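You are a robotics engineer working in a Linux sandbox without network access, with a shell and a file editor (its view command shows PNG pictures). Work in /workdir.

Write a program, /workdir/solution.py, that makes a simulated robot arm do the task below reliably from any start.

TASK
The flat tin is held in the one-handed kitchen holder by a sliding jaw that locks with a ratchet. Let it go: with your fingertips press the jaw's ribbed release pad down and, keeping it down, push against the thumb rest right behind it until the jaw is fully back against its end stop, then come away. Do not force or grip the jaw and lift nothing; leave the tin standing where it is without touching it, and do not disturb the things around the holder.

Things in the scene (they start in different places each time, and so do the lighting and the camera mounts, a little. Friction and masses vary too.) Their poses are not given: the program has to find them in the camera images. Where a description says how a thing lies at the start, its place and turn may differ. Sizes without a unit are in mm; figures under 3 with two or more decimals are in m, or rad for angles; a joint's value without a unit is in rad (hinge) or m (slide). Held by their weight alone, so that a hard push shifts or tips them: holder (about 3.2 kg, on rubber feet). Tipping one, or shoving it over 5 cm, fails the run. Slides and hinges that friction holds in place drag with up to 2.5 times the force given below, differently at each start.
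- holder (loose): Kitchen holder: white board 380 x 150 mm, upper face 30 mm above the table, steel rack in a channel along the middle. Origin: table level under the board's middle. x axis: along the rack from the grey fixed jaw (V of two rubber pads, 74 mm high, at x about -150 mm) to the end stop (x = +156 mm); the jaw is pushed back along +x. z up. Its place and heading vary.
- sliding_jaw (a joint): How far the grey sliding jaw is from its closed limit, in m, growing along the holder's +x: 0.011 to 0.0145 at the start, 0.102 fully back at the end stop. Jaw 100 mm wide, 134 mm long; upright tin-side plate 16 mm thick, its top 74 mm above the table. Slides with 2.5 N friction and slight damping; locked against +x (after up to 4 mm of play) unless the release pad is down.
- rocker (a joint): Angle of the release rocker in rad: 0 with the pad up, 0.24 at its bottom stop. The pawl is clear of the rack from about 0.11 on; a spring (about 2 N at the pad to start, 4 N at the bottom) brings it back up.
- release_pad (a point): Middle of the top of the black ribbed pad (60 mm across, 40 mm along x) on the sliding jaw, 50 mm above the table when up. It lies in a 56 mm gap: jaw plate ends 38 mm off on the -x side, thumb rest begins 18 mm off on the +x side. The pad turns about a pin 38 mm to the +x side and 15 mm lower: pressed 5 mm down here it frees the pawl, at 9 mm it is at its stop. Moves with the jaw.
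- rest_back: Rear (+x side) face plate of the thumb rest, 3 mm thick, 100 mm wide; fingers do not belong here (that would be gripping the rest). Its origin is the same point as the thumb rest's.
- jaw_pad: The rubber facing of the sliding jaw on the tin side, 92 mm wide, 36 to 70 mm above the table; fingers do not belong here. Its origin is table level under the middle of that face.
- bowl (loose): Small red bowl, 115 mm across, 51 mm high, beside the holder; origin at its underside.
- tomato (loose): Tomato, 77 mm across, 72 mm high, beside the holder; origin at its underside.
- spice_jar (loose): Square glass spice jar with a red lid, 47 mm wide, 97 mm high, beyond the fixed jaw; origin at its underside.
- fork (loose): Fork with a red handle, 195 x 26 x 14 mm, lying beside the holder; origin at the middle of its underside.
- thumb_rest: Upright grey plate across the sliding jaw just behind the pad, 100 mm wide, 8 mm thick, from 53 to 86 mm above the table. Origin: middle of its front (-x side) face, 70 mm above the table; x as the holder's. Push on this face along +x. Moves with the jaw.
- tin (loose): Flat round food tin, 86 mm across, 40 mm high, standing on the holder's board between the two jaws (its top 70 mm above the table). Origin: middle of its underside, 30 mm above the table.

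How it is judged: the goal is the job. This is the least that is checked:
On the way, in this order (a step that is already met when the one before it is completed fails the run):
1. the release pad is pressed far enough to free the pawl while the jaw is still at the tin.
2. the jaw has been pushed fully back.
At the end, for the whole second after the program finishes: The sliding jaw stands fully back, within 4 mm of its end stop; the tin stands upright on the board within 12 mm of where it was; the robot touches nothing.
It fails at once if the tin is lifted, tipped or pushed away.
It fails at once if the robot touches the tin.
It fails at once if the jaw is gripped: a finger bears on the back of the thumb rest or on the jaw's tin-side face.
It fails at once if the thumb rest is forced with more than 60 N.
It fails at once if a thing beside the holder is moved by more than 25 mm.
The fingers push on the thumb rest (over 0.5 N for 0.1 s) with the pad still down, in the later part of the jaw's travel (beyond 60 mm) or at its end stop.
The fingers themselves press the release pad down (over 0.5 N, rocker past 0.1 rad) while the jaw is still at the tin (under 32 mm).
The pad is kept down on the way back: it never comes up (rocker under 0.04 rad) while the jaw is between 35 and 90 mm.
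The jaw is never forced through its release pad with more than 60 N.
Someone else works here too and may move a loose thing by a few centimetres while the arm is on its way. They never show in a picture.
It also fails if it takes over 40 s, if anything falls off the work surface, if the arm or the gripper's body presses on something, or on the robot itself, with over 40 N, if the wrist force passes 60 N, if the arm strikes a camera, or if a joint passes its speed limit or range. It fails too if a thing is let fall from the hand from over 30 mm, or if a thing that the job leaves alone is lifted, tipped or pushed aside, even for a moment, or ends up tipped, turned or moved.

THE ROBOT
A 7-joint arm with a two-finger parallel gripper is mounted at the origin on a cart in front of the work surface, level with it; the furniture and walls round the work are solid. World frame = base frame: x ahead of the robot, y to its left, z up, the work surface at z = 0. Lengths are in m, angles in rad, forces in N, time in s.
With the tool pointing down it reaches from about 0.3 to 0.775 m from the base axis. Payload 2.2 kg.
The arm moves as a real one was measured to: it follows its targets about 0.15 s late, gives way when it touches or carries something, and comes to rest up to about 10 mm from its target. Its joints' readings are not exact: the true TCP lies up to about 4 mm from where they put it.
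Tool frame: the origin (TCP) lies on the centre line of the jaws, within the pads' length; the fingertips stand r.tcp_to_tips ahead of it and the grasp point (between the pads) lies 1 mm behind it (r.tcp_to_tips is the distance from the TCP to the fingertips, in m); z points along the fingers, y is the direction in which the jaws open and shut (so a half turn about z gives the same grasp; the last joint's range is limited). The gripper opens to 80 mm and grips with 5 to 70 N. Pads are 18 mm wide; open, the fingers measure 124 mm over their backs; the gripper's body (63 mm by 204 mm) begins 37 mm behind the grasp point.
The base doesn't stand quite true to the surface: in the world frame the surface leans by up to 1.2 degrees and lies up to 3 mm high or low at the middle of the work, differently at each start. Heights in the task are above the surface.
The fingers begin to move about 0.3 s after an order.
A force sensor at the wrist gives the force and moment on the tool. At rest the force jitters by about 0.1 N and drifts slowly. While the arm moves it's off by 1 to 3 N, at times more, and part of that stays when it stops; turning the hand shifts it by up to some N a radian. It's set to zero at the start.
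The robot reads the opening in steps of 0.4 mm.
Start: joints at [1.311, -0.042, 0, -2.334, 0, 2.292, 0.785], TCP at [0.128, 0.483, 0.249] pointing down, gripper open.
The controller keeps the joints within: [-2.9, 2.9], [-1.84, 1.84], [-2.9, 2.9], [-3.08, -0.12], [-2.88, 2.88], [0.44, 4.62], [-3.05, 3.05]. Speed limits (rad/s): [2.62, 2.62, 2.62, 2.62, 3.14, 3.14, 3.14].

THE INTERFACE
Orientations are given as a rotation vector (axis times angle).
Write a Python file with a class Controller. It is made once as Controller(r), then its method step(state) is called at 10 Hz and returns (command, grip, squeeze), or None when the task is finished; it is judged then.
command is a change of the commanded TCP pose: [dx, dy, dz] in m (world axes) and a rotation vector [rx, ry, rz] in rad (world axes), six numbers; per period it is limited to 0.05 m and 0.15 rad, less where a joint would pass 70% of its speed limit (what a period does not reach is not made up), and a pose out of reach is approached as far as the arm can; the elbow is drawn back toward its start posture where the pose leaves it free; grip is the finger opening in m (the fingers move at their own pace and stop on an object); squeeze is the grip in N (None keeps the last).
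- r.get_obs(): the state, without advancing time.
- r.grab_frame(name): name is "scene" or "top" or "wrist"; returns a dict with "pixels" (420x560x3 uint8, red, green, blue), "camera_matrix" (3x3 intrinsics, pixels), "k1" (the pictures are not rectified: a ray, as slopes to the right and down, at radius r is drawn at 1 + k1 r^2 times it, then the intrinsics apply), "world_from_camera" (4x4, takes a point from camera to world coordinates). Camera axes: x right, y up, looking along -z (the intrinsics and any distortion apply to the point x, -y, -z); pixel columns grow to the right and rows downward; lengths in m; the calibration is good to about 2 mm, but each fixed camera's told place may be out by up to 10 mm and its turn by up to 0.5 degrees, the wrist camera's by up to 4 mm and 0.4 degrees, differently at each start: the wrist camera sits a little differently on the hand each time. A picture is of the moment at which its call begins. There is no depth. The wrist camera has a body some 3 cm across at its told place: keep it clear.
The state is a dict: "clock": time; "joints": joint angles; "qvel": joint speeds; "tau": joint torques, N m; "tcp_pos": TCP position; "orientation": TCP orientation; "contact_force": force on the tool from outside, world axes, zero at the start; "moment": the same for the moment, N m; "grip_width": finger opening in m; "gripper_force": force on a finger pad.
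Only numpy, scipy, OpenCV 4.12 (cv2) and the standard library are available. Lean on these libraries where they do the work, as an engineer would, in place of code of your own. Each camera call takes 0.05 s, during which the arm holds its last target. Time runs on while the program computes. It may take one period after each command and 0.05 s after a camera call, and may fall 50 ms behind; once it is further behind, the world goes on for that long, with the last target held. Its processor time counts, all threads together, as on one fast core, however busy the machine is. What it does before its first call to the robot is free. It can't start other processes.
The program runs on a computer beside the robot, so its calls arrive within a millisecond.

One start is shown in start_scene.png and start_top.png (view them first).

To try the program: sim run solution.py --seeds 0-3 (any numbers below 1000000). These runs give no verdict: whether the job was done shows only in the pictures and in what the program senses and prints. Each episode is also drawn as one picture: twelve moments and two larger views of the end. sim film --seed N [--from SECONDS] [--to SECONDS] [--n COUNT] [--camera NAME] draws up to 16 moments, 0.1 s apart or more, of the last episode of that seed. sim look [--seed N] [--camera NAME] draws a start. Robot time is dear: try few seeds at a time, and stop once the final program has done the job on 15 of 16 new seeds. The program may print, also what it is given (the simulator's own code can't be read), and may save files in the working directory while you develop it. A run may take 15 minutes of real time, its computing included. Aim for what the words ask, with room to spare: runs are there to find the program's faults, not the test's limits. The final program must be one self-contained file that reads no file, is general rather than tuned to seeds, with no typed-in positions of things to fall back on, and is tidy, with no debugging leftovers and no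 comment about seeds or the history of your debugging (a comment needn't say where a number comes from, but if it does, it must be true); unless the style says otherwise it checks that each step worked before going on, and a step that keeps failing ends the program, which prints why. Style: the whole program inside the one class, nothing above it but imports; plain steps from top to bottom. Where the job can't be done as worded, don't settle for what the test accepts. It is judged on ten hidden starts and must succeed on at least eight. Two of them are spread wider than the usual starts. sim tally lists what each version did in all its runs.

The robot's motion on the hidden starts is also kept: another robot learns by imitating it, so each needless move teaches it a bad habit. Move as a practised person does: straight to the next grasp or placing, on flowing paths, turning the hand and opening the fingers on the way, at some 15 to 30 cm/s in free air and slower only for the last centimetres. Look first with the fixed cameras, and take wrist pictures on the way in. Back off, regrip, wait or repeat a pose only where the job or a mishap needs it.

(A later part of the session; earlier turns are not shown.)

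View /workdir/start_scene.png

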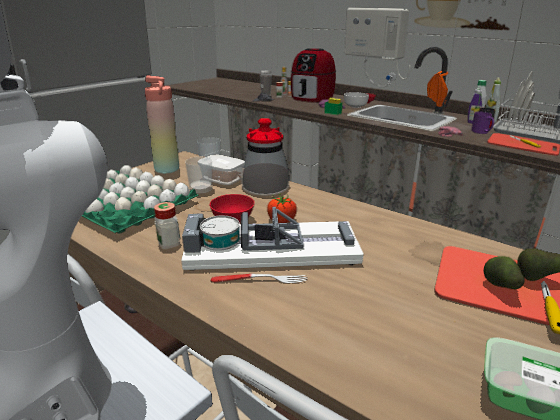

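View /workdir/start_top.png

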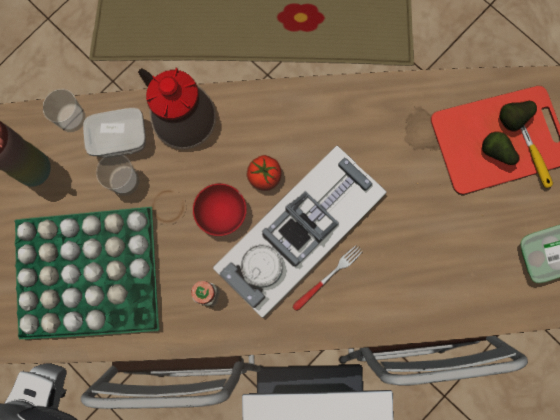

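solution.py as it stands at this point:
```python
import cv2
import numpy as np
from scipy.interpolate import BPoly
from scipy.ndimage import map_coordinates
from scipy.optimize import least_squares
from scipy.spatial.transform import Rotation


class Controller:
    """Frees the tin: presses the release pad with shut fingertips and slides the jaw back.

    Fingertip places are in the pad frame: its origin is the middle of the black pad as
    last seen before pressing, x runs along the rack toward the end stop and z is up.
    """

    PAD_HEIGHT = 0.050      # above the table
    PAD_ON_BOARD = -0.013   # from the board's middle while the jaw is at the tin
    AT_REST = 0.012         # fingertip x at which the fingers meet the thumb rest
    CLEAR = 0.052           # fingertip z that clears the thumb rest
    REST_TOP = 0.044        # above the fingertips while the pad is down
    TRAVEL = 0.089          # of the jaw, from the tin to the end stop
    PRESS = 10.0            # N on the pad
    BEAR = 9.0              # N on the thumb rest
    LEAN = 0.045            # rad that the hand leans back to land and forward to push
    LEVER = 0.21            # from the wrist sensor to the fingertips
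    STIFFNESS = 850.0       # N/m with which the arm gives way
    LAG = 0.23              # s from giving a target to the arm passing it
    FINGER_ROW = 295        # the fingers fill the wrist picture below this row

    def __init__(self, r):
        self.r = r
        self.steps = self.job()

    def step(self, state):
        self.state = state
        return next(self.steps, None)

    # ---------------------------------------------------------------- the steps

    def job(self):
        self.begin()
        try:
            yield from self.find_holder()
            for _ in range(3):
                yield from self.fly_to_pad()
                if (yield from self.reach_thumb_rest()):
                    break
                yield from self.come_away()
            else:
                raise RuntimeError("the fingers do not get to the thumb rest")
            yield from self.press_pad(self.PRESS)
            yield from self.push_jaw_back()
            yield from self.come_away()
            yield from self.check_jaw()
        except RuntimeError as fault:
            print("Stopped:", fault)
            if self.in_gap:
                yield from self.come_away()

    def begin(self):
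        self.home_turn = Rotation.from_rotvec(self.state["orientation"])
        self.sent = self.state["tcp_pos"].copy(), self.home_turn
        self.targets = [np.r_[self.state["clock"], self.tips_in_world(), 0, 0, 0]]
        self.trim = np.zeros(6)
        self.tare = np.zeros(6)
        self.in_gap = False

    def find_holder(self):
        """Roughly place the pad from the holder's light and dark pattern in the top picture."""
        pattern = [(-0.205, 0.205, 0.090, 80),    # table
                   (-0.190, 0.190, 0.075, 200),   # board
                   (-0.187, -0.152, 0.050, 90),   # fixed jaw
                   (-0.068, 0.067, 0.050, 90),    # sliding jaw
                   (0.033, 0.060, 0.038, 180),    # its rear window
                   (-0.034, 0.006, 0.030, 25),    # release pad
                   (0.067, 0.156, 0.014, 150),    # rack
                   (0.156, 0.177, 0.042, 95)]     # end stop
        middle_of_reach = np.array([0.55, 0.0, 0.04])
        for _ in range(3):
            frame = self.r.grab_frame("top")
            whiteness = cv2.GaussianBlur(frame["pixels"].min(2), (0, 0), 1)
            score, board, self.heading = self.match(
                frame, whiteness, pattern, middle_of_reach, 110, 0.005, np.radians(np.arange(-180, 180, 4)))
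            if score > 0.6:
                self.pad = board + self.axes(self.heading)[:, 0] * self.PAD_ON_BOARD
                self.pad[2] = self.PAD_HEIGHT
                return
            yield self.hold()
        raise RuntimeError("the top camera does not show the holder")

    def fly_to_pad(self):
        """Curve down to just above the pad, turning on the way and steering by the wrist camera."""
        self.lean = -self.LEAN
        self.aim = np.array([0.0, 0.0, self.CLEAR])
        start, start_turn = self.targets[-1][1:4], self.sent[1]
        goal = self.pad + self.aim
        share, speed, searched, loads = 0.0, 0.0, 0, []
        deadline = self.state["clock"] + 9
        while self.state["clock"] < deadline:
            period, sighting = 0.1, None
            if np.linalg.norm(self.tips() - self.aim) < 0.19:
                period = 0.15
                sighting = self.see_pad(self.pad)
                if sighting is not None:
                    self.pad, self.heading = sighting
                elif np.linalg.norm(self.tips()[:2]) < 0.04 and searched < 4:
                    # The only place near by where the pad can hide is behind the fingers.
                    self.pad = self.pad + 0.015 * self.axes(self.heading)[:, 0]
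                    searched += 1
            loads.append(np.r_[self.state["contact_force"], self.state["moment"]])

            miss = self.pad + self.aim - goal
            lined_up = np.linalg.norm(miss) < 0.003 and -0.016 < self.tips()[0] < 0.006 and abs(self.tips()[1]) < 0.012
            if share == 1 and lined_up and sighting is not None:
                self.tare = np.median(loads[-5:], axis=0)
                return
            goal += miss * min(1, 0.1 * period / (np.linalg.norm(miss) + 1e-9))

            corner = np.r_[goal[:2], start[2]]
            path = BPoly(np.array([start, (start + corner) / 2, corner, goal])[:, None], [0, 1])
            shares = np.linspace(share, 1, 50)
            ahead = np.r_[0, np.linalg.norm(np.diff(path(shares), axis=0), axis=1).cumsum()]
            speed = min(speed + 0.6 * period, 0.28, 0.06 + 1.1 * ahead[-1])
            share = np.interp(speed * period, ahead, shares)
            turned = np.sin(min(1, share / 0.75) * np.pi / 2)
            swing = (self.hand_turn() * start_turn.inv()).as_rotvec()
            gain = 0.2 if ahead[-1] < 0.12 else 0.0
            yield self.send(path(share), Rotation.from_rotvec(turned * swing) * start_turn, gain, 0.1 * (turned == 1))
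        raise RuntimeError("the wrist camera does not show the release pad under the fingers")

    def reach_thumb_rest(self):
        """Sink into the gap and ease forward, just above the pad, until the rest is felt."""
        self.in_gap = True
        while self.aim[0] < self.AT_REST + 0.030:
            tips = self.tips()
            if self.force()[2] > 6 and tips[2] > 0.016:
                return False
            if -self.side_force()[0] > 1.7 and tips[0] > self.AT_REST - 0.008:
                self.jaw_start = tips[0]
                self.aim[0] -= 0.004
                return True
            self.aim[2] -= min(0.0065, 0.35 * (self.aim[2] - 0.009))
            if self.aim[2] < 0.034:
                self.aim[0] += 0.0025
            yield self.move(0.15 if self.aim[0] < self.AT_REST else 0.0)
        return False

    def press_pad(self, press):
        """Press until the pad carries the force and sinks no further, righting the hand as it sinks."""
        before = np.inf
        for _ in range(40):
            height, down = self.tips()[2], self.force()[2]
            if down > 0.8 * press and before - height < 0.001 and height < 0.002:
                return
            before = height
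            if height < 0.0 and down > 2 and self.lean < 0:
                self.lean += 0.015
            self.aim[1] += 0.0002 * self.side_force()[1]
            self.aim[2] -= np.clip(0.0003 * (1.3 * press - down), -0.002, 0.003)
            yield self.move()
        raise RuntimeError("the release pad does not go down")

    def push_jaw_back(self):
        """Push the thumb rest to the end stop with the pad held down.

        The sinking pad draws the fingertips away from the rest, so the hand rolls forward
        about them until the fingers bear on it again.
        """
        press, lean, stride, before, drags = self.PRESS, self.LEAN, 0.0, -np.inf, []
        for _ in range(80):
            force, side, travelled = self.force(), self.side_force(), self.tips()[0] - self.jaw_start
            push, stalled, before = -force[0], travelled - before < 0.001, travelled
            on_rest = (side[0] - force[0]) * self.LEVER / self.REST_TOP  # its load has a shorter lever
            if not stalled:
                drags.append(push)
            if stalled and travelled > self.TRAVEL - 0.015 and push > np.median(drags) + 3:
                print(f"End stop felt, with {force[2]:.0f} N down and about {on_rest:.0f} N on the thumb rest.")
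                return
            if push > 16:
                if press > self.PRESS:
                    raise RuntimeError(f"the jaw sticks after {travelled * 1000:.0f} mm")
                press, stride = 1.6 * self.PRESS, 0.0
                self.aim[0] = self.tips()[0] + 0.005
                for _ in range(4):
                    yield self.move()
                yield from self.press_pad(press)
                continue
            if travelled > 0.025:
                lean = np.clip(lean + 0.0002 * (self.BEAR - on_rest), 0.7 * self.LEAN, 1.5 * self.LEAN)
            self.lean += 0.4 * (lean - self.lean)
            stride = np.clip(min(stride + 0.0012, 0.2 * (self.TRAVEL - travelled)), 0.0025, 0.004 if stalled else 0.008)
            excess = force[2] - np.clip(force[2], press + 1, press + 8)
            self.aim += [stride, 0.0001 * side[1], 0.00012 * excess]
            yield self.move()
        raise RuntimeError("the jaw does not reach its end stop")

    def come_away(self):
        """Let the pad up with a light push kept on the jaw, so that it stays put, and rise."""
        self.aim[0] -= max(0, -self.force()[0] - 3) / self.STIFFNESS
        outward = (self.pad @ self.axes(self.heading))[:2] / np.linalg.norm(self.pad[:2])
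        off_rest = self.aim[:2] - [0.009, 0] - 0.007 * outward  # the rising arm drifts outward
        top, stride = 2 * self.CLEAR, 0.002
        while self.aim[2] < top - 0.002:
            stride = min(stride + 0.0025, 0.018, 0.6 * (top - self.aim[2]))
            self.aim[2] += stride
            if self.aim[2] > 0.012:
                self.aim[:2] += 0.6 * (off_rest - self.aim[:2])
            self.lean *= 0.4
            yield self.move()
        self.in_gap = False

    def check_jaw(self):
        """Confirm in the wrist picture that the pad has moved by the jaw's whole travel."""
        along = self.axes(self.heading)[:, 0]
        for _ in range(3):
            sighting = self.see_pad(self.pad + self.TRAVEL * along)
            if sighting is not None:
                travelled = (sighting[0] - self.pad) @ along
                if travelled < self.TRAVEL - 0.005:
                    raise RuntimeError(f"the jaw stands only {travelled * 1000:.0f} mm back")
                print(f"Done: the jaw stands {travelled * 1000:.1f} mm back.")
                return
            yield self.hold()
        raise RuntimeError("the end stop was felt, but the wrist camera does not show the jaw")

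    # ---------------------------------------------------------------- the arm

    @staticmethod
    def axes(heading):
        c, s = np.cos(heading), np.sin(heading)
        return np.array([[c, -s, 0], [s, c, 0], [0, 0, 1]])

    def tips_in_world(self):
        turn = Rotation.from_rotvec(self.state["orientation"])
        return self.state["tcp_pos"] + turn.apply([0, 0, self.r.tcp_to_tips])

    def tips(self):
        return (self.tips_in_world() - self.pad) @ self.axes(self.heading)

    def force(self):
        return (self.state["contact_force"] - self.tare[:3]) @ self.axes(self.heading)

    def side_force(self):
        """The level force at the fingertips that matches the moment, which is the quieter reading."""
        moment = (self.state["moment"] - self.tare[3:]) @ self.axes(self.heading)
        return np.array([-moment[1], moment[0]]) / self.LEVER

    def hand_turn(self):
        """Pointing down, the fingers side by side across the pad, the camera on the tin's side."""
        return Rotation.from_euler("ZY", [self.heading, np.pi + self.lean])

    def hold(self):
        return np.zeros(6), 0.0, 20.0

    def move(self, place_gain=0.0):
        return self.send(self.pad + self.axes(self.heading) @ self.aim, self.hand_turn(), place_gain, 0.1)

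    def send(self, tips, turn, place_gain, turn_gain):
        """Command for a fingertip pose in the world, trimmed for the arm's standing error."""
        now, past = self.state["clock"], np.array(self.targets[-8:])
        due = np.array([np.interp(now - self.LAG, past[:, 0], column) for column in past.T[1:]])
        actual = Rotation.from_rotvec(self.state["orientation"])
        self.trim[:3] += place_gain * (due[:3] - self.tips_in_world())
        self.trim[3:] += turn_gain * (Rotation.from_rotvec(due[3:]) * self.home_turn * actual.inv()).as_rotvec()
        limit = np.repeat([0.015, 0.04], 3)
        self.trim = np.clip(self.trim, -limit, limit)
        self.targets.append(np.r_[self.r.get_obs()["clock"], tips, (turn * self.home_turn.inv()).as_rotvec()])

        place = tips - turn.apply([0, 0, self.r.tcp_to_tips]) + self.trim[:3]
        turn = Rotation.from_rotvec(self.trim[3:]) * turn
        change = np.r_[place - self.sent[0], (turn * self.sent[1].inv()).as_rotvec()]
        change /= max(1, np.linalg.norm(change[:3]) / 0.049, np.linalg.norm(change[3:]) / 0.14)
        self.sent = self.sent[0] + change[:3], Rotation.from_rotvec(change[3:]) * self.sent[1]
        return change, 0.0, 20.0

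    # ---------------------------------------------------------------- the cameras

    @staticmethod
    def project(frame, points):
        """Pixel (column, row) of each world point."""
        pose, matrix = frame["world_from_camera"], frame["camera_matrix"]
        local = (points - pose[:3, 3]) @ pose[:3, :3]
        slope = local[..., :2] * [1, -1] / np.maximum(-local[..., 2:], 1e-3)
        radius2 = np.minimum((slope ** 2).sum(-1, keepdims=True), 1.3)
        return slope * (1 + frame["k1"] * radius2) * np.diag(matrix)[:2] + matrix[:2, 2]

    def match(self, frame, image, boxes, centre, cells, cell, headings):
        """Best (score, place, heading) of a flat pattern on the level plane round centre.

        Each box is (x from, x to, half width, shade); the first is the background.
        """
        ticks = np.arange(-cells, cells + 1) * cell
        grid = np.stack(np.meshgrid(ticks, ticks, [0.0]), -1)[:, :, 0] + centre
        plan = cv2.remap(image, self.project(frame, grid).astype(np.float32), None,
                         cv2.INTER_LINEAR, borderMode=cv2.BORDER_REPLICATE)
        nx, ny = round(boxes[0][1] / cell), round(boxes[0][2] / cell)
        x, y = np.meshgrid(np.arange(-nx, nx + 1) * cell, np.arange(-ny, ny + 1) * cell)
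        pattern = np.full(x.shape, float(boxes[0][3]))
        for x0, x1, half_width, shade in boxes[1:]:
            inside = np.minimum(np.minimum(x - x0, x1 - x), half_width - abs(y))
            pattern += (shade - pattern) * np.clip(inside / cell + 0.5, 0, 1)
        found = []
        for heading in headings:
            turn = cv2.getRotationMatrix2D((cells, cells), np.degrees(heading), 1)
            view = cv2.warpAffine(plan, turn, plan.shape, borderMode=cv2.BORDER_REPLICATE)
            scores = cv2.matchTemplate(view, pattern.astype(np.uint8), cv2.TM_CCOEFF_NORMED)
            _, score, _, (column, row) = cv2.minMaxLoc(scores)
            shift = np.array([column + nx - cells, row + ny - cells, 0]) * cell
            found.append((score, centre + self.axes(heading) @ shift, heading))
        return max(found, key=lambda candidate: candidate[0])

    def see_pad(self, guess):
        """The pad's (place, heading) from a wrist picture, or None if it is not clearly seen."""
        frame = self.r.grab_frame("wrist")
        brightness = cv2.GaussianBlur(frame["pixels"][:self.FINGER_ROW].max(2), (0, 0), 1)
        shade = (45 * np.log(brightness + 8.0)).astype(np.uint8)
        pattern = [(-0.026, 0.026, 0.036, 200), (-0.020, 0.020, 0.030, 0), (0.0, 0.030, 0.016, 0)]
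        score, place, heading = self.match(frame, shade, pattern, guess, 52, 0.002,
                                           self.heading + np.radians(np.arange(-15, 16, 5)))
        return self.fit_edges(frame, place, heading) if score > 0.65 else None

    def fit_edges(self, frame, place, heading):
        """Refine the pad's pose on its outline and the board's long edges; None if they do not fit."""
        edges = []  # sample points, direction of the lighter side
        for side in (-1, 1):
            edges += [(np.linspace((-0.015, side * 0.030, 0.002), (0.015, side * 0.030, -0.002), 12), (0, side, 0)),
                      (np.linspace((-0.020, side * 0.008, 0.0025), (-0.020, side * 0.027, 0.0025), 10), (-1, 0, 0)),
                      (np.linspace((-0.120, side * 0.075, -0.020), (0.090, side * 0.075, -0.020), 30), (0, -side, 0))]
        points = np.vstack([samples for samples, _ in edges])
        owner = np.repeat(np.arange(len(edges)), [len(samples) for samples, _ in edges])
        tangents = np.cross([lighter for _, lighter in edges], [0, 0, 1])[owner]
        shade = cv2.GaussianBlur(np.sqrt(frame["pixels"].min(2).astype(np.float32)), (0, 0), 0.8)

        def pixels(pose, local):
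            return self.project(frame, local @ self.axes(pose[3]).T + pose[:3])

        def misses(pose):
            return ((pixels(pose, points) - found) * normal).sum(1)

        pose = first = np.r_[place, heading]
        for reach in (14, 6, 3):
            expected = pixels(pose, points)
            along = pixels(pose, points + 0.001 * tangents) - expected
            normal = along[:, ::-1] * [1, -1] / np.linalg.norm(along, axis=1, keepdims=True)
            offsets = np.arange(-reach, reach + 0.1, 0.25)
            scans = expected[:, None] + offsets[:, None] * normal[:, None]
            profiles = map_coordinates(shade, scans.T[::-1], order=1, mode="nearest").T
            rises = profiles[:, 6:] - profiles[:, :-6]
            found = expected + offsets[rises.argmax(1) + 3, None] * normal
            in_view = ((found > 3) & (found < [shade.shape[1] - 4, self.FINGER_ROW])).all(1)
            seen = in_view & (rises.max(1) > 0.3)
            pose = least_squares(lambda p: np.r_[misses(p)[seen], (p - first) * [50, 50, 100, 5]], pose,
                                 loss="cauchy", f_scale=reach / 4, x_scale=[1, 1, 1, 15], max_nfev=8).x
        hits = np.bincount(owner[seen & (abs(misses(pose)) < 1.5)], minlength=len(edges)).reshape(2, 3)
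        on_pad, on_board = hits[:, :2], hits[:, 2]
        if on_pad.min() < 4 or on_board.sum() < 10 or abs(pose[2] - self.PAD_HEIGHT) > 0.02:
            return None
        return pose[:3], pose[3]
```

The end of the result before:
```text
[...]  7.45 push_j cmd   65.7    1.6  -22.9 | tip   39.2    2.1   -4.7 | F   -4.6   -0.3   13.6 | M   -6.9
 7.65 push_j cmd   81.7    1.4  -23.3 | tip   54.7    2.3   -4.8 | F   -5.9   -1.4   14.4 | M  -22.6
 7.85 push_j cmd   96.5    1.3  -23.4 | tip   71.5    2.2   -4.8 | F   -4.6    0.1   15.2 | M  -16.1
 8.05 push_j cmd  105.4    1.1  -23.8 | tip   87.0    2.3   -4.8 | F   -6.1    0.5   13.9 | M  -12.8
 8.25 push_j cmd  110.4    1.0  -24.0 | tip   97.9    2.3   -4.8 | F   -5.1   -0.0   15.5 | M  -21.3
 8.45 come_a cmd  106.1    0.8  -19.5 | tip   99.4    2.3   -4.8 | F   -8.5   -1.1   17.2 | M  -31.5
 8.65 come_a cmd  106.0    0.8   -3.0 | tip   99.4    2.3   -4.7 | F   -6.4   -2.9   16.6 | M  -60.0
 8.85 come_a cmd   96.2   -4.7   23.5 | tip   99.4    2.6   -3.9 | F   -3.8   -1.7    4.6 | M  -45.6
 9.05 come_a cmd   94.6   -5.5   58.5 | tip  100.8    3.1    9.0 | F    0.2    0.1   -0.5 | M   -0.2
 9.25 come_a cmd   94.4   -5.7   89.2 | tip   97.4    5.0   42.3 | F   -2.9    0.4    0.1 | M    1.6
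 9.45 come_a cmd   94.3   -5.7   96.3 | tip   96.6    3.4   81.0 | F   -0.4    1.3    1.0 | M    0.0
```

```bash
cd /workdir; python3 - <<'E'
s=open('solution.py').read()
a=s.index("        press, lean, stride, before, drags =");b=s.index("    def come_away")
s=s[:a]+'''        press, lean, stride, before, drags = self.PRESS, self.LEAN, 0.0, -np.inf, []
        for _ in range(80):
            force, side, travelled = self.force(), self.side_force(), self.tips()[0] - self.jaw_start
            push, stalled, before = -force[0], travelled - before < 0.001, travelled
            on_rest = (side[0] - force[0]) * self.LEVER / self.REST_TOP  # its load has a shorter lever
            if not stalled:
                drags.append(push)
            near_stop = travelled > self.TRAVEL - 0.015
            at_stop = stalled and near_stop and push > np.median(drags) + 3
            if at_stop and on_rest > self.BEAR / 2:
                print(f"End stop felt, with {force[2]:.0f} N down and about {on_rest:.0f} N on the thumb rest.")
                return

            if push > 16 and not near_stop:
                if press > self.PRESS:
                    raise RuntimeError(f"the jaw sticks after {travelled * 1000:.0f} mm")
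                press, stride = 1.6 * self.PRESS, 0.0
                yield from self.unload_pawl()
                yield from self.press_pad(press)
                continue

            if travelled > 0.025:
                lean += (0.001 if at_stop else 0.0002) * (self.BEAR - on_rest)
                lean = np.clip(lean, 0.7 * self.LEAN, 1.8 * self.LEAN)
            self.lean += 0.4 * (lean - self.lean)
            stride = min(stride + 0.0012, 0.2 * (self.TRAVEL - travelled), 0.004 if stalled else 0.008)
            stride = 0.0 if at_stop else max(stride, 0.0025)
            excess = force[2] - np.clip(force[2], press + 1, press + 8)
            self.aim += [stride, 0.0001 * side[1], 0.00012 * excess]
            yield self.move()
        raise RuntimeError("the end stop is not felt through the thumb rest")

    def unload_pawl(self):
        """Take the push and the roll back, so that a caught pawl can lift."""
        self.ease_push()
        for _ in range(5):
            self.lean += 0.5 * (-self.LEAN - self.lean)
            yield self.move()

'''+s[b:]
s=s.replace("""        self.aim[0] -= max(0, -self.force()[0] - 3) / self.STIFFNESS
""","""        self.ease_push()
""").replace("""    def hold(self):""",'''    def ease_push(self):
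        """Draw the aim back until a push of about 3 N is left."""
        self.aim[0] -= max(0, -self.force()[0] - 3) / self.STIFFNESS

    def hold(self):''')
open('solution.py','w').write(s)
E
cat solution.py devtail.py > dev.py; (cat dev.py; tail -5 devweak.py) > x && mv x devweak.py; sim run devweak.py --seeds 60; sim run solution.py --seeds 1000-1005 | grep -v printed
```

```text
seed 60: ran (10.8 s)
  peaks (forces smoothed over 0.04 s; joint_speed as a share of its limit): {'wrist_N': 21.13, 'joint_speed': 0.35}
  printed:
    End stop felt, with 17 N down and about 16 N on the thumb rest.
    Done: the jaw stands 88.3 mm back.
seed 60 drawn, picture: /workdir/pics/film_24_60.png
1 run
seed 1000: ran (9.55 s)
  peaks (forces smoothed over 0.04 s; joint_speed as a share of its limit): {'wrist_N': 24.12, 'joint_speed': 0.23}
    End stop felt, with 13 N down and about 14 N on the thumb rest.
    Done: the jaw stands 89.9 mm back.
seed 1001: ran (9.55 s)
  peaks (forces smoothed over 0.04 s; joint_speed as a share of its limit): {'wrist_N': 17.84, 'joint_speed': 0.39}
    End stop felt, with 13 N down and about 17 N on the thumb rest.
    Done: the jaw stands 91.3 mm back.
seed 1002: ran (10.05 s)
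  peaks (forces smoothed over 0.04 s; joint_speed as a share of its limit): {'wrist_N': 19.21, 'joint_speed': 0.22}
    End stop felt, with 17 N down and about 14 N on the thumb rest.
    Done: the jaw stands 91.2 mm back.
seed 1003: ran (11.15 s)
  peaks (forces smoothed over 0.04 s; joint_speed as a share of its limit): {'wrist_N': 19.65, 'joint_speed': 0.31}
    End stop felt, with 11 N down and about 12 N on the thumb rest.
    Done: the jaw stands 88.7 mm back.
seed 1004: ran (10.0 s)
  peaks (forces smoothed over 0.04 s; joint_speed as a share of its limit): {'wrist_N': 20.8, 'joint_speed': 0.26}
    End stop felt, with 12 N down and about 14 N on the thumb rest.
    Done: the jaw stands 90.3 mm back.
seed 1005: ran (9.15 s)
  peaks (forces smoothed over 0.04 s; joint_speed as a share of its limit): {'wrist_N': 22.62, 'joint_speed': 0.29}
    End stop felt, with 12 N down and about 14 N on the thumb rest.
    Done: the jaw stands 89.8 mm back.
seed 1000 drawn, picture: /workdir/pics/film_30_1000.png
seed 1001 drawn, picture: /workdir/pics/film_30_1001.png
seed 1002 drawn, picture: /workdir/pics/film_30_1002.png
seed 1003 drawn, picture: /workdir/pics/film_30_1003.png
seed 1004 drawn, picture: /workdir/pics/film_30_1004.png
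seed 1005 drawn, picture: /workdir/pics/film_30_1005.png
6 run
```

```bash
cd /workdir; p=$(sim film --seed 1003 --from 2.2 --to 9.7 --n 16 --camera wrist | cut -d' ' -f2); cp $p m.png
```

View /workdir/m.png

View /workdir/pics/film_30_1003.png

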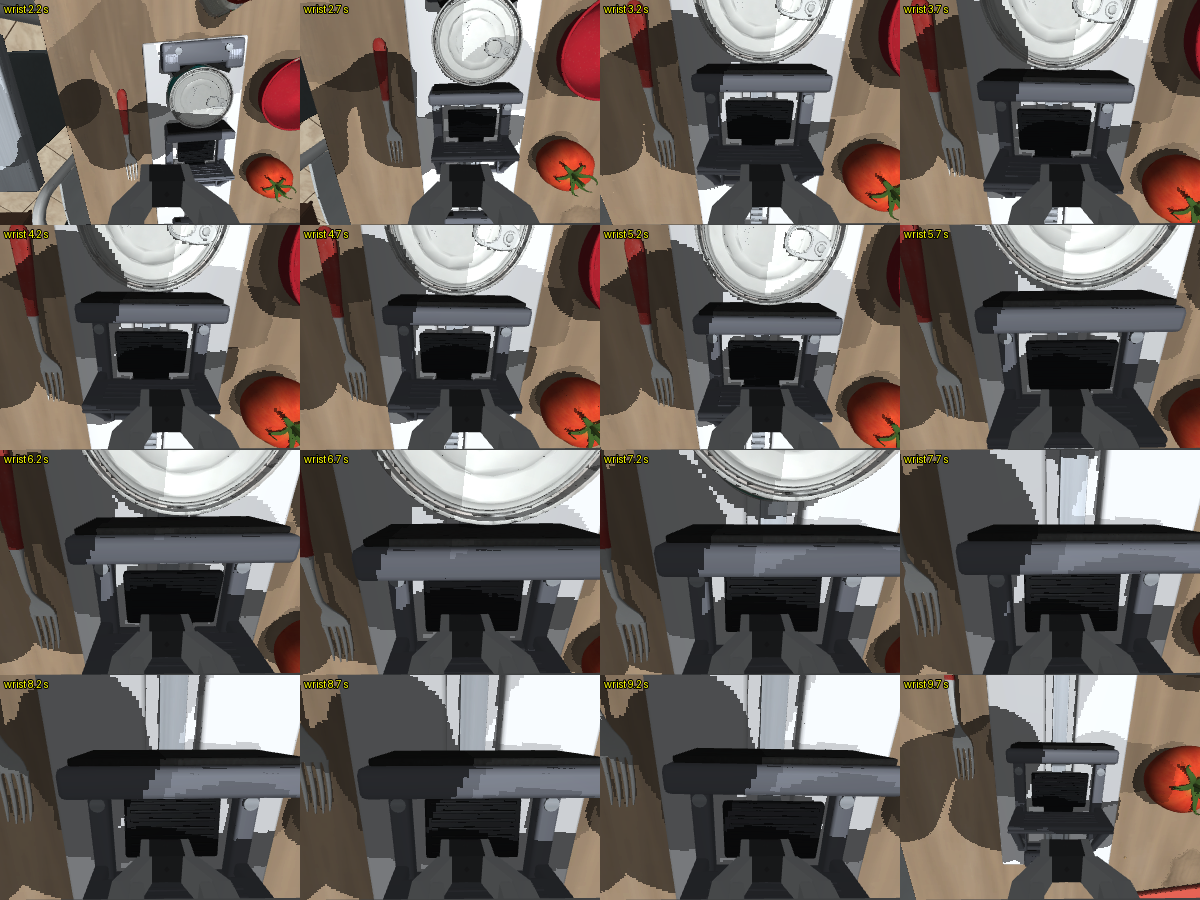

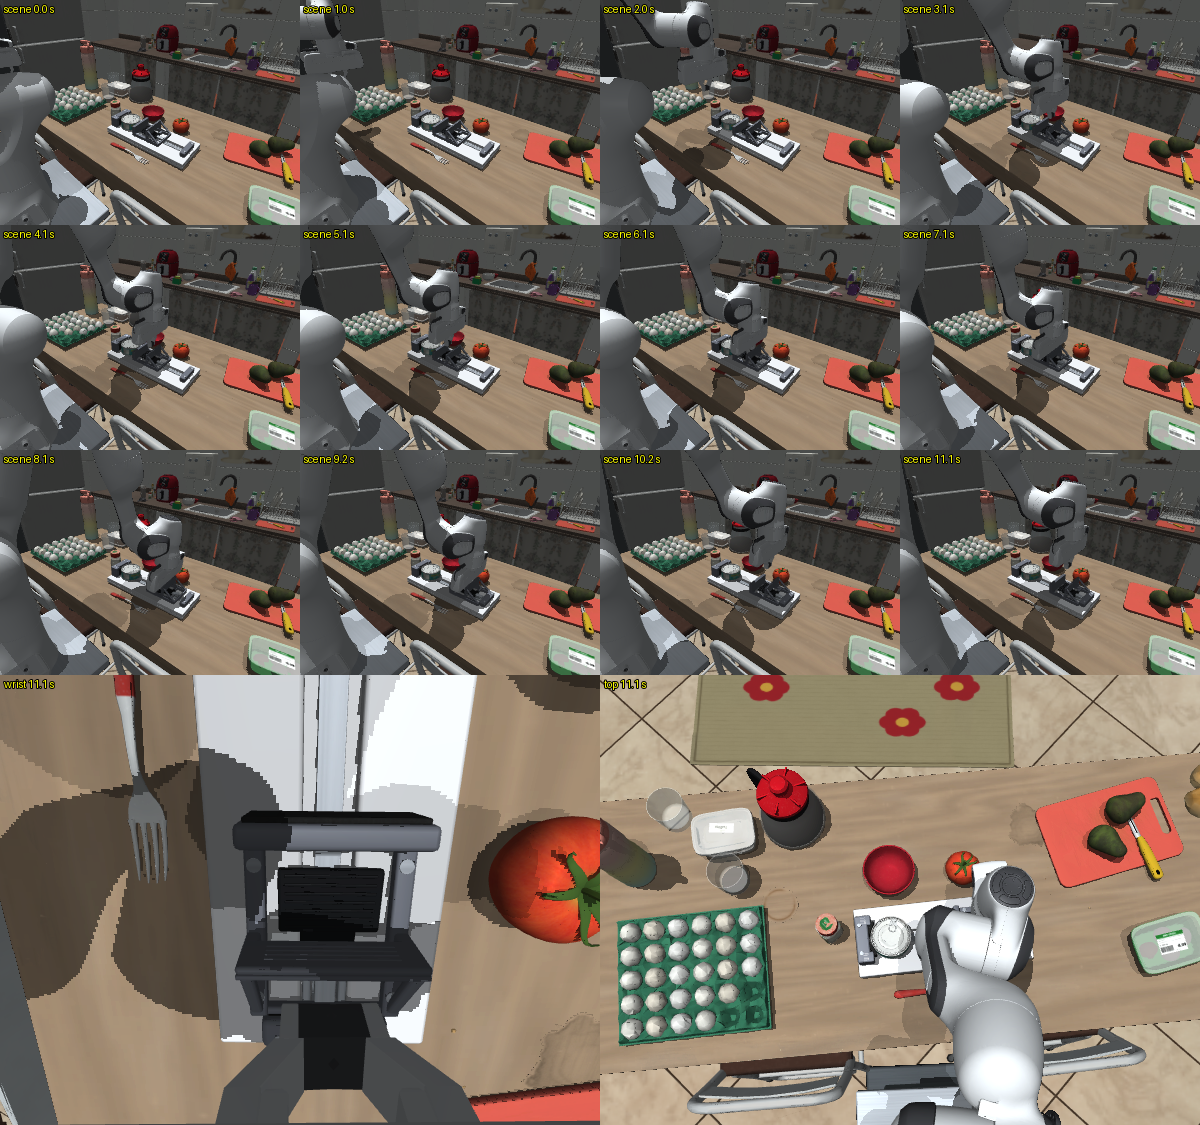

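```bash
cd /workdir; sim run dev.py --seeds 1003 | head -1; cat > t6.py <<'E'
s=open('solution.py').read()
exec(s.replace("        on_pad, on_board =","        self.hits=hits.ravel();self.dbg=pixels(pose,points),found,seen,pose\n        on_pad, on_board =").replace("        return self.fit_edges(","        self.score=score;self.hits=None\n        return self.fit_edges("))
import glob,pickle,sys
np.set_printoptions(precision=1,suppress=True,linewidth=200)
class Rb:
    def grab_frame(s,n): return s.f
if __name__=='__main__':
  r=Rb();C=Controller(r);L=pickle.load(open(sorted(glob.glob('data/c_*'))[-1],'rb'));O=[]
  for a,l in zip(L,L[1:]):
    if not l['f']: continue
    r.f=l['f'];C.heading=a['h'];x=C.see_pad(a['pad'])
    if C.hits is None: print(C.score);continue
    p,e,seen,pose=C.dbg
    print(round(l['st']['clock'],2),round(C.score,2),C.hits,x is not None,pose[:3]*1e3,np.degrees(pose[3]).round(1))
    im=cv2.resize((255*(r.f['pixels'][:320,90:520,::-1]/255)**.6).astype('u1'),None,fx=2,fy=2)
    for q,c in((p,(0,0,255)),(e[seen],(0,255,0))):
        for u in q: cv2.circle(im,tuple(((u-[90,0])*2).round().astype(int)),2,c,-1)
    O.append(im)
  cv2.imwrite('m.png',np.vstack([np.hstack([O[2],O[5]]),np.hstack([O[8],O[12]])]))
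E
python3 t6.py
```

View /workdir/m.png

```text
seed 1003: ran (11.15 s)
2.15 0.78 [ 2 10 17  4 10 19] False [474.9 -28.8  47.3] -85.9
2.3 0.8 [11 10 21 12 10 22] True [474.8 -27.2  47.3] -85.8
2.45 0.91 [12 10 22 12 10 23] True [474.8 -27.7  47.6] -85.8
2.6 0.94 [12 10 24 12 10 25] True [474.8 -27.9  48. ] -85.7
2.75 0.92 [12  7 25 12  3 21] False [474.6 -25.2  48.6] -85.7
2.9 0.9 [12  6 23 12  4 16] True [474.7 -25.9  48.9] -85.6
3.05 0.86 [12  6 21 12  5 20] True [474.8 -27.3  48.9] -85.6
3.2 0.86 [11  9 18 12  3 20] False [474.8 -26.1  49.1] -85.7
3.35 0.82 [12 10 18 12 10 19] True [475.2 -28.2  49.3] -85.6
3.5 0.85 [12  5 17 12  6 18] True [475.1 -27.5  49.4] -85.6
3.65 0.85 [11  7 17 12  2 18] False [474.9 -25.8  49.3] -85.6
3.8 0.8 [12 10 18 12 10 18] True [475.2 -28.2  49.4] -85.6
3.95 0.85 [12  8 17 12  3 18] False [474.9 -25.8  49.3] -85.6
4.1 0.86 [12  8 17 11  2 18] False [474.9 -25.9  49.3] -85.6
4.25 0.85 [12  3 17 12  9 18] False [475.  -27.2  49.3] -85.6
4.4 0.83 [12  6 17 12 10 18] True [475.  -28.6  49.2] -85.6
4.55 0.83 [12  7 17 12  9 18] True [475.  -28.5  49.2] -85.6
4.7 0.87 [12  7 17 12  4 19] True [474.9 -26.   49.2] -85.7
4.85 0.81 [12 10 18 12 10 19] True [475.2 -28.2  49.2] -85.6
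0.5039784908294678
```

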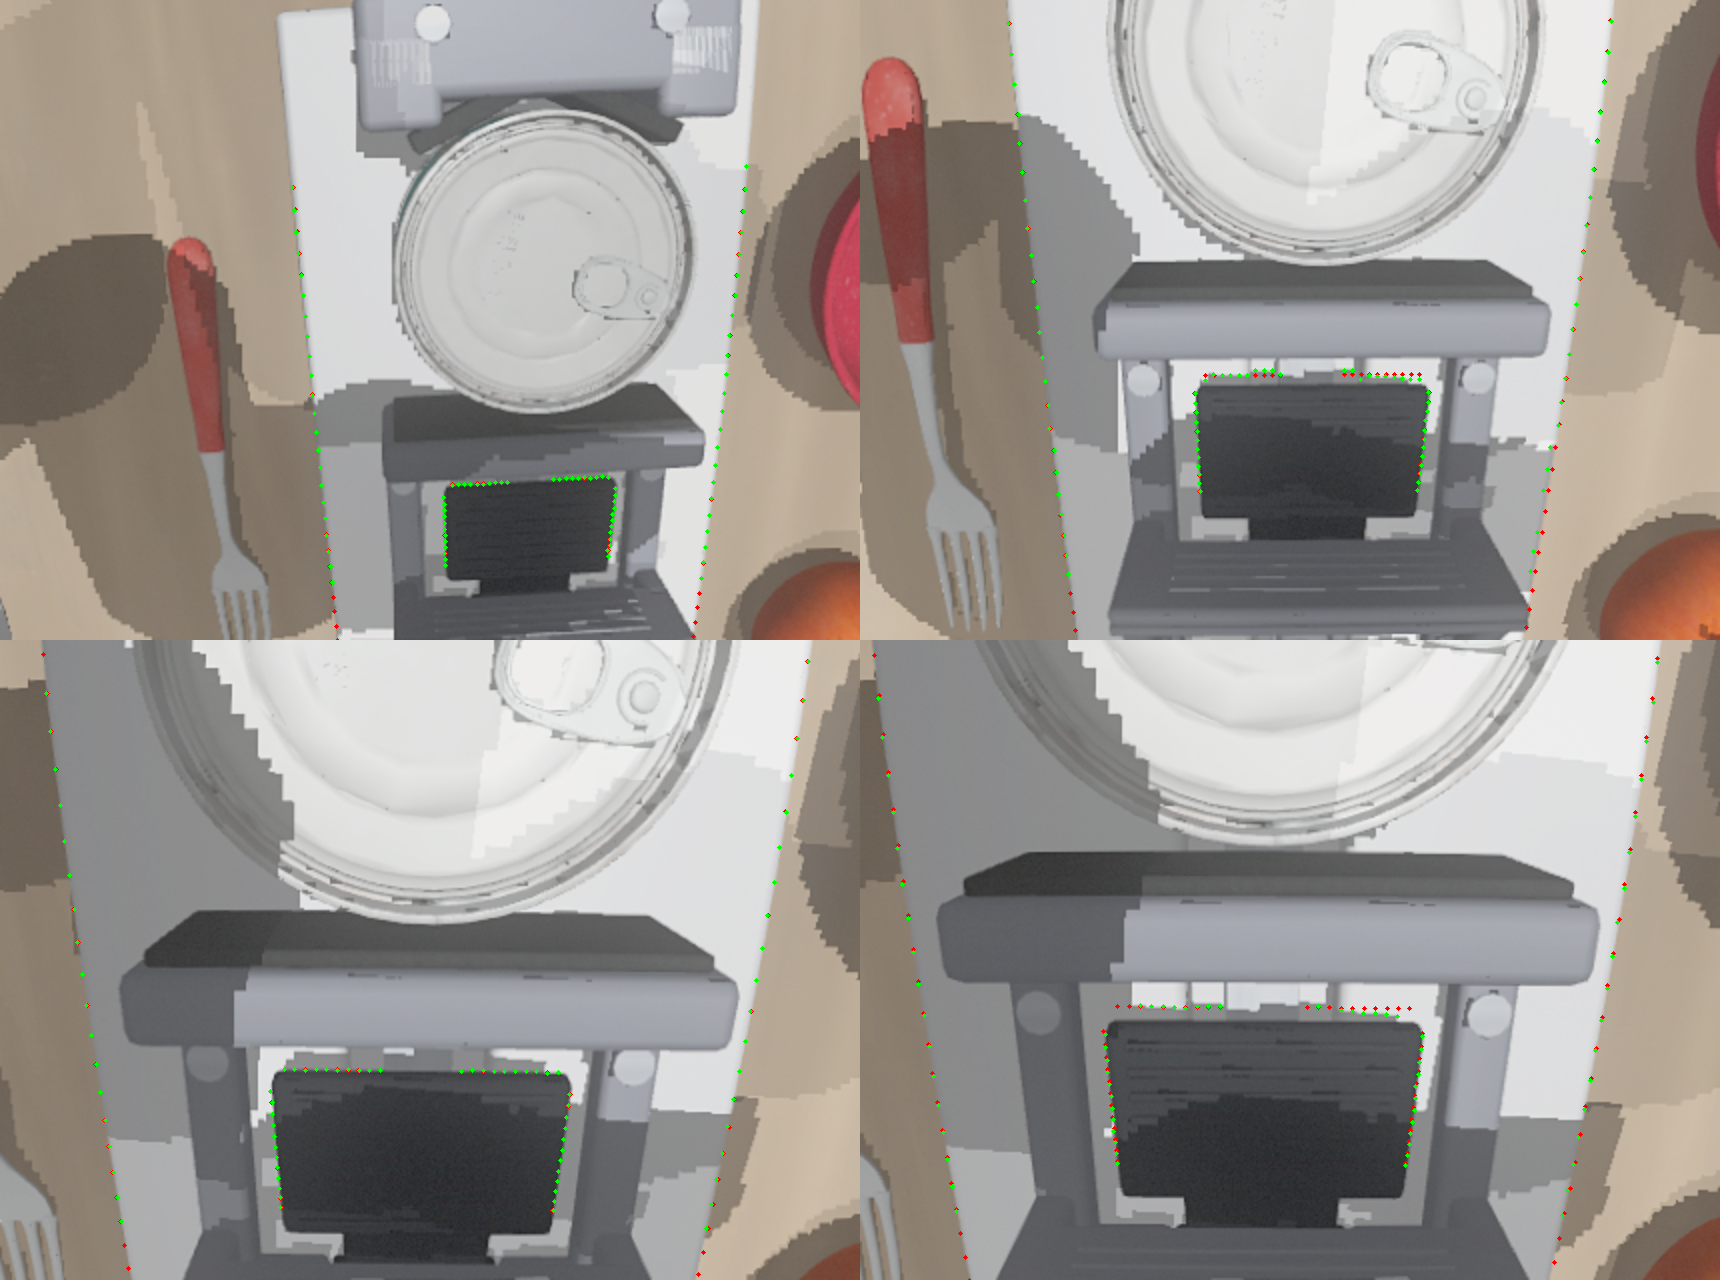

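```bash
cd /workdir; python3 - <<'E'
s=open('solution.py').read()
def rep(a,b):
    global s
    assert s.count(a)==1,a
    s=s.replace(a,b)
a=s.index("        edges = []  #");b=s.index("        points = np.vstack")
s=s[:a]+'''        edges = [  # sample points, direction of the lighter side
            (np.linspace((-0.020, -0.027, 0.0025), (-0.020, 0.027, 0.0025), 24), (-1, 0, 0)),
            (np.linspace((-0.015, -0.030, 0.002), (0.015, -0.030, -0.002), 16), (0, -1, 0)),
            (np.linspace((-0.015, 0.030, 0.002), (0.015, 0.030, -0.002), 16), (0, 1, 0)),
            (np.linspace((-0.120, -0.075, -0.020), (0.090, -0.075, -0.020), 40), (0, 1, 0)),
            (np.linspace((-0.120, 0.075, -0.020), (0.090, 0.075, -0.020), 40), (0, -1, 0))]
'''+s[b:]
rep("        tangents = np.cross","        on_pad = owner < 3\n        tangents = np.cross")
rep("            rises = profiles[:, 6:]","""            # Only the step up from black counts: the rim of the pad's shadow can be a stronger edge.
            profiles[on_pad] = np.minimum(profiles[on_pad], np.percentile(profiles[on_pad, 0], 90) + 3)
            rises = profiles[:, 6:]""")
rep(".reshape(2, 3)\n        on_pad, on_board = hits[:, :2], hits[:, 2]\n        if on_pad.min() < 4 or on_board.sum() < 10 or","\n        if hits[:3].min() < 5 or hits[3:].sum() < 14 or")
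rep("share, speed, searched, loads = 0.0, 0.0, 0, []","share, speed, unseen, searched, loads = 0.0, 0.0, 0, 0, []")
rep("""                if sighting is not None:
                    self.pad, self.heading = sighting
                elif np""","""                unseen = unseen + 1 if sighting is None else 0
                if sighting is not None:
                    self.pad, self.heading = sighting
                elif unseen > 1 and np""")
open('solution.py','w').write(s)
E
cat > t7.py <<'E'
s=open('solution.py').read()
exec(s.replace("        if hits[:3]","        self.hits=hits\n        if hits[:3]").replace("        return self.fit_edges(","        self.score=score;self.hits=np.zeros(5,int)\n        return self.fit_edges("))
import glob,pickle,sys
np.set_printoptions(precision=1,suppress=True,linewidth=200)
class Rb:
    def grab_frame(s,n): return s.f
for fn in sorted(glob.glob('data/c_*'))[1:]:
    r=Rb();C=Controller(r);L=pickle.load(open(fn,'rb'));pad=L[-1]['pad'];A=C.axes(L[-1]['h']);o=[];E=[];H=[]
    for g in(1,.4,1.8):
        t=''
        for a,l in zip(L,L[1:-1]):
            if not l['f']: continue
            r.f=dict(l['f']);r.f['pixels']=np.clip(r.f['pixels']*g+np.random.randn(420,560,3)*2*(g!=1),0,255).astype('u1');C.heading=a['h'];x=C.see_pad(a['pad']);t+='#' if x else '.'
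            if x:E.append((x[0]-pad)@A*1e3)
            if g==1:H.append(C.hits);last=E[-1] if E else 0
        o.append(t)
    print(*o,'worst',np.abs(E).max(0),'last',last,np.min(H[-3:],0))
E
python3 t7.py
```

```text
######## ######## .######. worst [0.7 1.  2.7] last [ 0.2 -0.1 -0.1] [24  9 16 27 26]
..####### .######## ...#....# worst [1.  0.3 0.7] last [ 0.3  0.  -0.2] [24 16  9 21 17]
.######## .######## .#######. worst [0.5 0.9 2.4] last [ 0.3 -0.1 -0.1] [24 15 16 25 25]
..####### ..####### ..####### worst [0.4 0.4 2.7] last [ 0.1 -0.1 -0.2] [24  9 16 24 17]
######### ######### ###.###.. worst [0.7 0.5 1. ] last [ 0.2  0.2 -0.3] [24 16  9 26 26]
.######## .######## .######## worst [0.8 0.3 1. ] last [ 0.2  0.1 -0.4] [24 16 16 18 25]
######.# ######## #####... worst [0.7 0.9 2.9] last [ 0.4 -0.2 -0.1] [24  4 16 27 27]
######### ######### ###.##... worst [2.  0.5 1.1] last [ 0.4  0.2 -0.3] [24 16  8 25 22]
######### ######### ######### worst [1.1 1.4 1.6] last [ 0.2  0.  -0.2] [24 16 16 23 25]
######.## ######### #####...# worst [0.5 0.7 4. ] last [ 0.2 -0.1 -0.1] [24  3 16 25 25]
.######## .######## .######.# worst [0.3 0.9 2.3] last [ 0.1 -0.1 -0.1] [24 16 16 25 25]
..###### ..###### ..###### worst [1.5 1.1 1.9] last [ 0.3 -0.  -0.3] [24 16 16 26 18]
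######### ######### #..##.... worst [2.4 0.7 1. ] last [ 0.1  0.1 -0.1] [24 16  7 16 26]
.....#### ....##### ......### worst [0.7 0.2 1. ] last [ 0.4  0.1 -0.4] [24 11 14 12 22]
....##### ....##### ....##### worst [0.5 0.6 0.5] last [ 0.3  0.  -0.2] [24 16 16 25 25]
......#.. ....####. ......... worst [1.1 0.6 1.1] last [ 1.1  0.1 -0.9] [24 13  0 26 26]
.############# .############# .############# worst [0.8 0.4 0.7] last [ 0.2 -0.1 -0.2] [24 16 16 26 20]
.######. .######. ...#.... worst [1.7 0.9 1. ] last [ 0.5  0.3 -0.4] [24 16  0 26 27]
.######. .######. ...#.... worst [1.7 0.9 1. ] last [ 0.5  0.3 -0.4] [24 16  0 26 27]
.################## .################## .################## worst [1.3 0.5 2.1] last [ 0.  0. -0.] [24 16 16 23 25]
```

```bash
cd /workdir; python3 -c "
import glob,pickle,cv2,numpy as np
G=sorted(glob.glob('data/c_*'))[1:];O=[]
for i,k in((15,-2),(9,-4),(6,-3),(1,-2)):
    L=pickle.load(open(G[i],'rb'));f=[l['f'] for l in L if l['f']][k]['pixels'][180:330,210:410,::-1]
    O.append(cv2.resize((255*(f/255)**.6).astype('u1'),None,fx=4,fy=4));print(f[70,::5].min(1))
cv2.imwrite('m.png',np.vstack([np.hstack(O[:2]),np.hstack(O[2:])]))"
```

View /workdir/m.png

```text
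[ 64  33 112 155  48  21  18  21  22  21  18  23  18  20  23  22  21  19
  21  21  18  22  19  16  18  20  21  16  18  20  22  22 166 164  46  82
 114 114 114 116]
[188 188 191  70  69  68  69  82 174 190  11  14  14  38  16  16  25  14
  14  18  20  18  28  15  17  25  13  15  16  25  14  13  11 189  59  61
  68  70  68 122]
[ 90  79  79  79  71  42 132 132  12  14   8  11  15  11  11  10  11  12
  10   7   6  13  13   7  14  11  11  11  10  12  13  17 124 128  36  71
  79  79  79 122]
[ 68  67  60 111 110  16  18  20  19  17  21  18  18  18  17  17  19  21
  15  16  18  16  22  19  20  18  19  21  21  21  22  20 100 109  67  60
  67  66  67  69]
```

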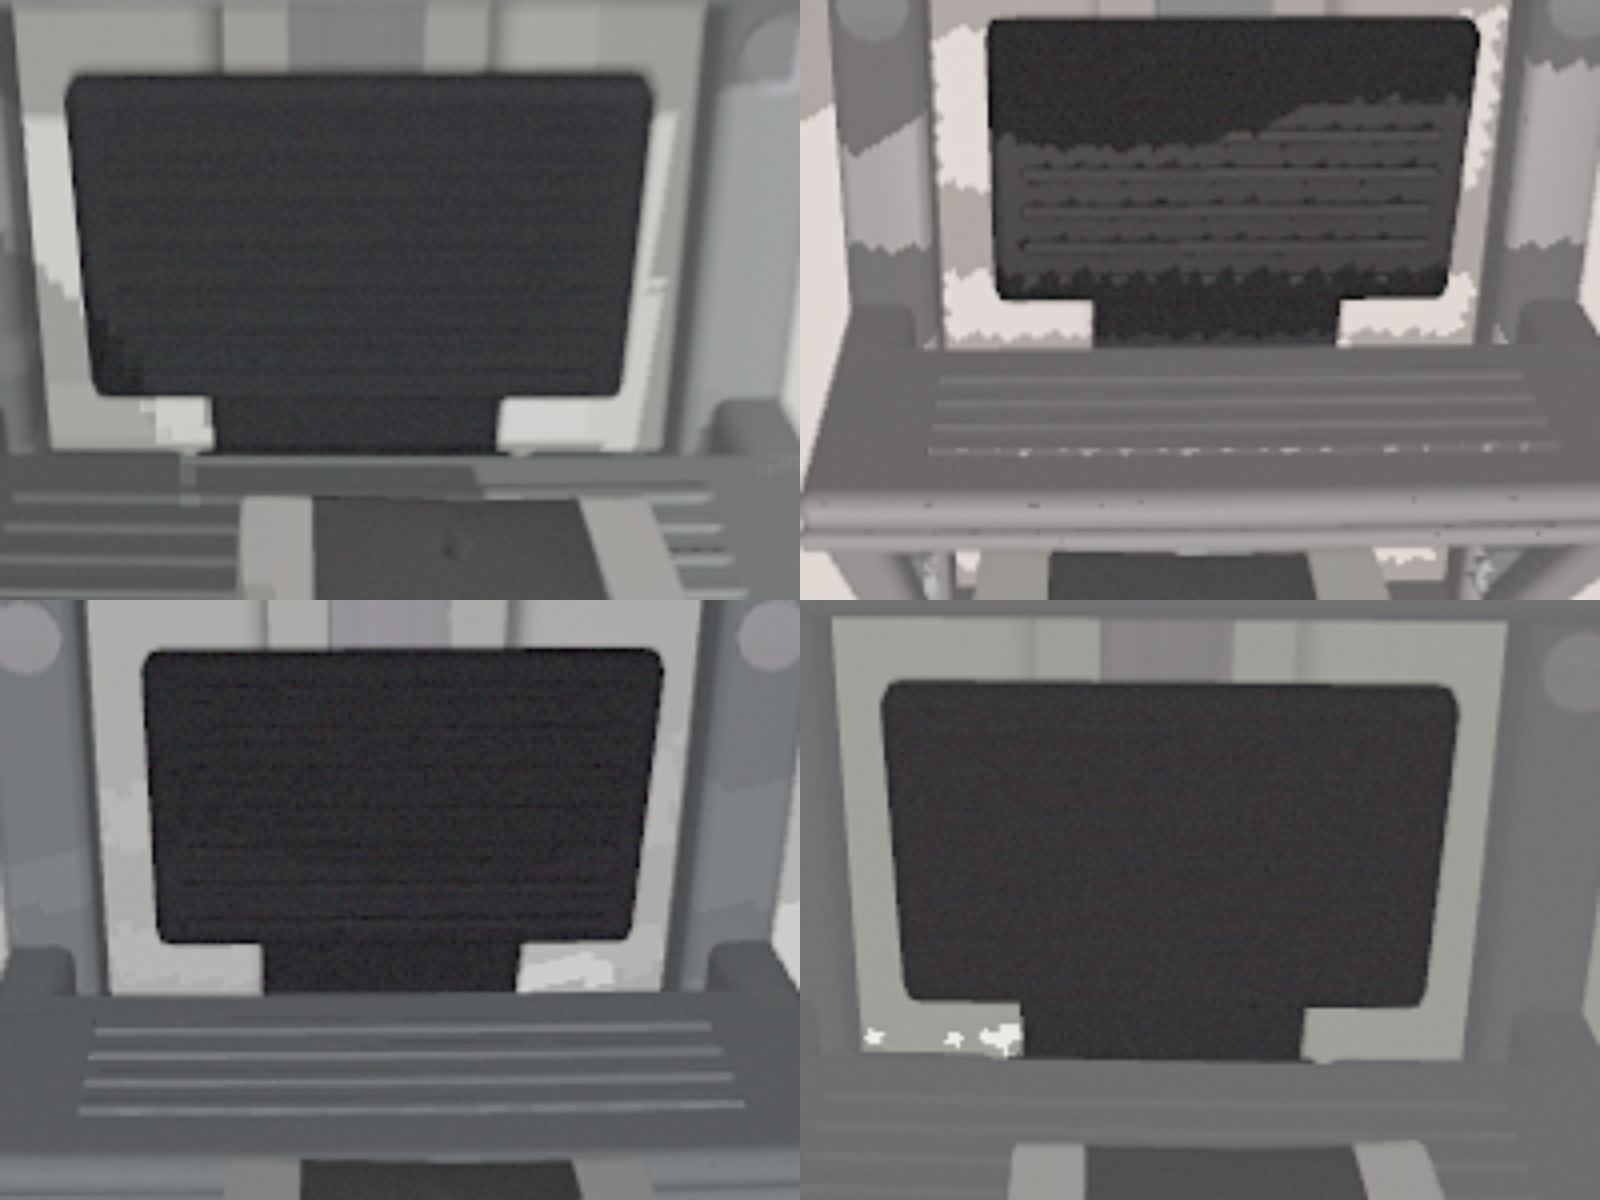

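```bash
cd /workdir; python3 - <<'E'
s=open('solution.py').read()
def rep(a,b):
    global s
    assert s.count(a)==1,a
    s=s.replace(a,b)
rep("""            # Only the step up from black counts: the rim of the pad's shadow can be a stronger edge.
            profiles[on_pad] =""","""            if reach > 4:
                # Only the step up from black counts: the rim of the pad's shadow can be a stronger edge.
                profiles[on_pad] =""")
rep("(14, 6, 3)","(14, 7, 4)")
rep("abs(misses(pose)) < 1.5","abs(misses(pose)) < 2.5")
open('solution.py','w').write(s)
E
python3 t7.py
cat > t8.py <<'E'
from solution import *
import glob,pickle
class Rb:
    def grab_frame(s,n): return s.f
rng=np.random.default_rng(0);n=ok=bad=0
for fn in sorted(glob.glob('data/c_*'))[1:]:
    r=Rb();C=Controller(r);L=pickle.load(open(fn,'rb'));pad,h=L[-1]['pad'],L[-1]['h']
    for l in L[1:-1]:
        if not l['f']: continue
        for k in range(4):
            r.f=l['f'];C.heading=h+rng.uniform(-.28,.28);C.FINGER_ROW=295 if k<2 else int(rng.uniform(170,260))
            x=C.see_pad(np.r_[pad[:2]+rng.uniform(-.045,.045,2),.05]);n+=k<2
            if x:
                e=np.linalg.norm(x[0]-pad)
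                if e>.006 or abs(x[1]-h)>.04: bad+=1;print(k,((x[0]-pad)@C.axes(h)*1e3).round(),round(x[1]-h,2),l['st']['tcp_pos'][2])
                else: ok+=k<2
print(n,ok,bad)
E
python3 t8.py
```

```text
######## ######## ######## worst [1.9 6.7 6.9] last [ 0.   0.  -0.1] [24 16 16 26 26]
.######## .######## .######## worst [1.3 0.4 0.5] last [0. 0. 0.] [24 16 16 23 23]
.######## .######## .######## worst [0.7 0.8 2.1] last [-0. -0. -0.] [24 16 16 25 25]
..####### ..####### ..####### worst [0.3 0.3 2.6] last [ 0. -0. -0.] [24 16 16 24 17]
######### ######### ######### worst [0.5 0.3 0.8] last [0. 0. 0.] [24 16 16 26 26]
.######## .######## .######## worst [1.1 0.5 0.8] last [-0.   0.   0.1] [24 16 16 26 25]
######## ######## ######## worst [0.3 0.8 2.8] last [ 0.1 -0.1 -0.1] [24 16 16 27 27]
.######## .######## .######## worst [1.5 0.5 1. ] last [ 0.  -0.  -0.1] [24 16 16 25 22]
######### ######### .######## worst [0.8 1.4 1.5] last [-0. -0. -0.] [24 16 16 23 25]
######### ######### ######### worst [0.6 0.8 4. ] last [ 0. -0. -0.] [24 16 16 25 25]
.######## .######## .######## worst [0.5 0.9 2.3] last [ 0. -0. -0.] [24 16 16 25 25]
..###### ..###### ..###### worst [1.5 1.  1.9] last [ 0.   0.  -0.1] [24 16 16 26 26]
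######### ######### ######### worst [2.6 0.6 0.9] last [ 0.   0.  -0.1] [24 16 16 23 26]
....##### ....##### ....##### worst [0.2 0.3 0.7] last [ 0.   0.  -0.1] [24 11 14 19 22]
....##### ....##### ....##### worst [0.7 0.5 0.3] last [-0.  0. -0.] [24 16 16 25 25]
....##### ....##### ....##### worst [1.1 0.5 1.1] last [ 0.  -0.  -0.1] [24 13 12 26 26]
.############# .############# .############# worst [1.  0.4 0.5] last [-0. -0.  0.] [24 16 16 26 26]
.####### .####### .####### worst [1.6 0.8 1. ] last [-0.  0.  0.] [24 16 16 26 27]
.####### .####### .####### worst [1.7 0.8 0.9] last [-0.  0.  0.] [24 16 16 26 27]
.################## .################## .################## worst [1.4 0.4 1.9] last [-0. -0.  0.] [21 16 16 23 25]
380 330 0
```

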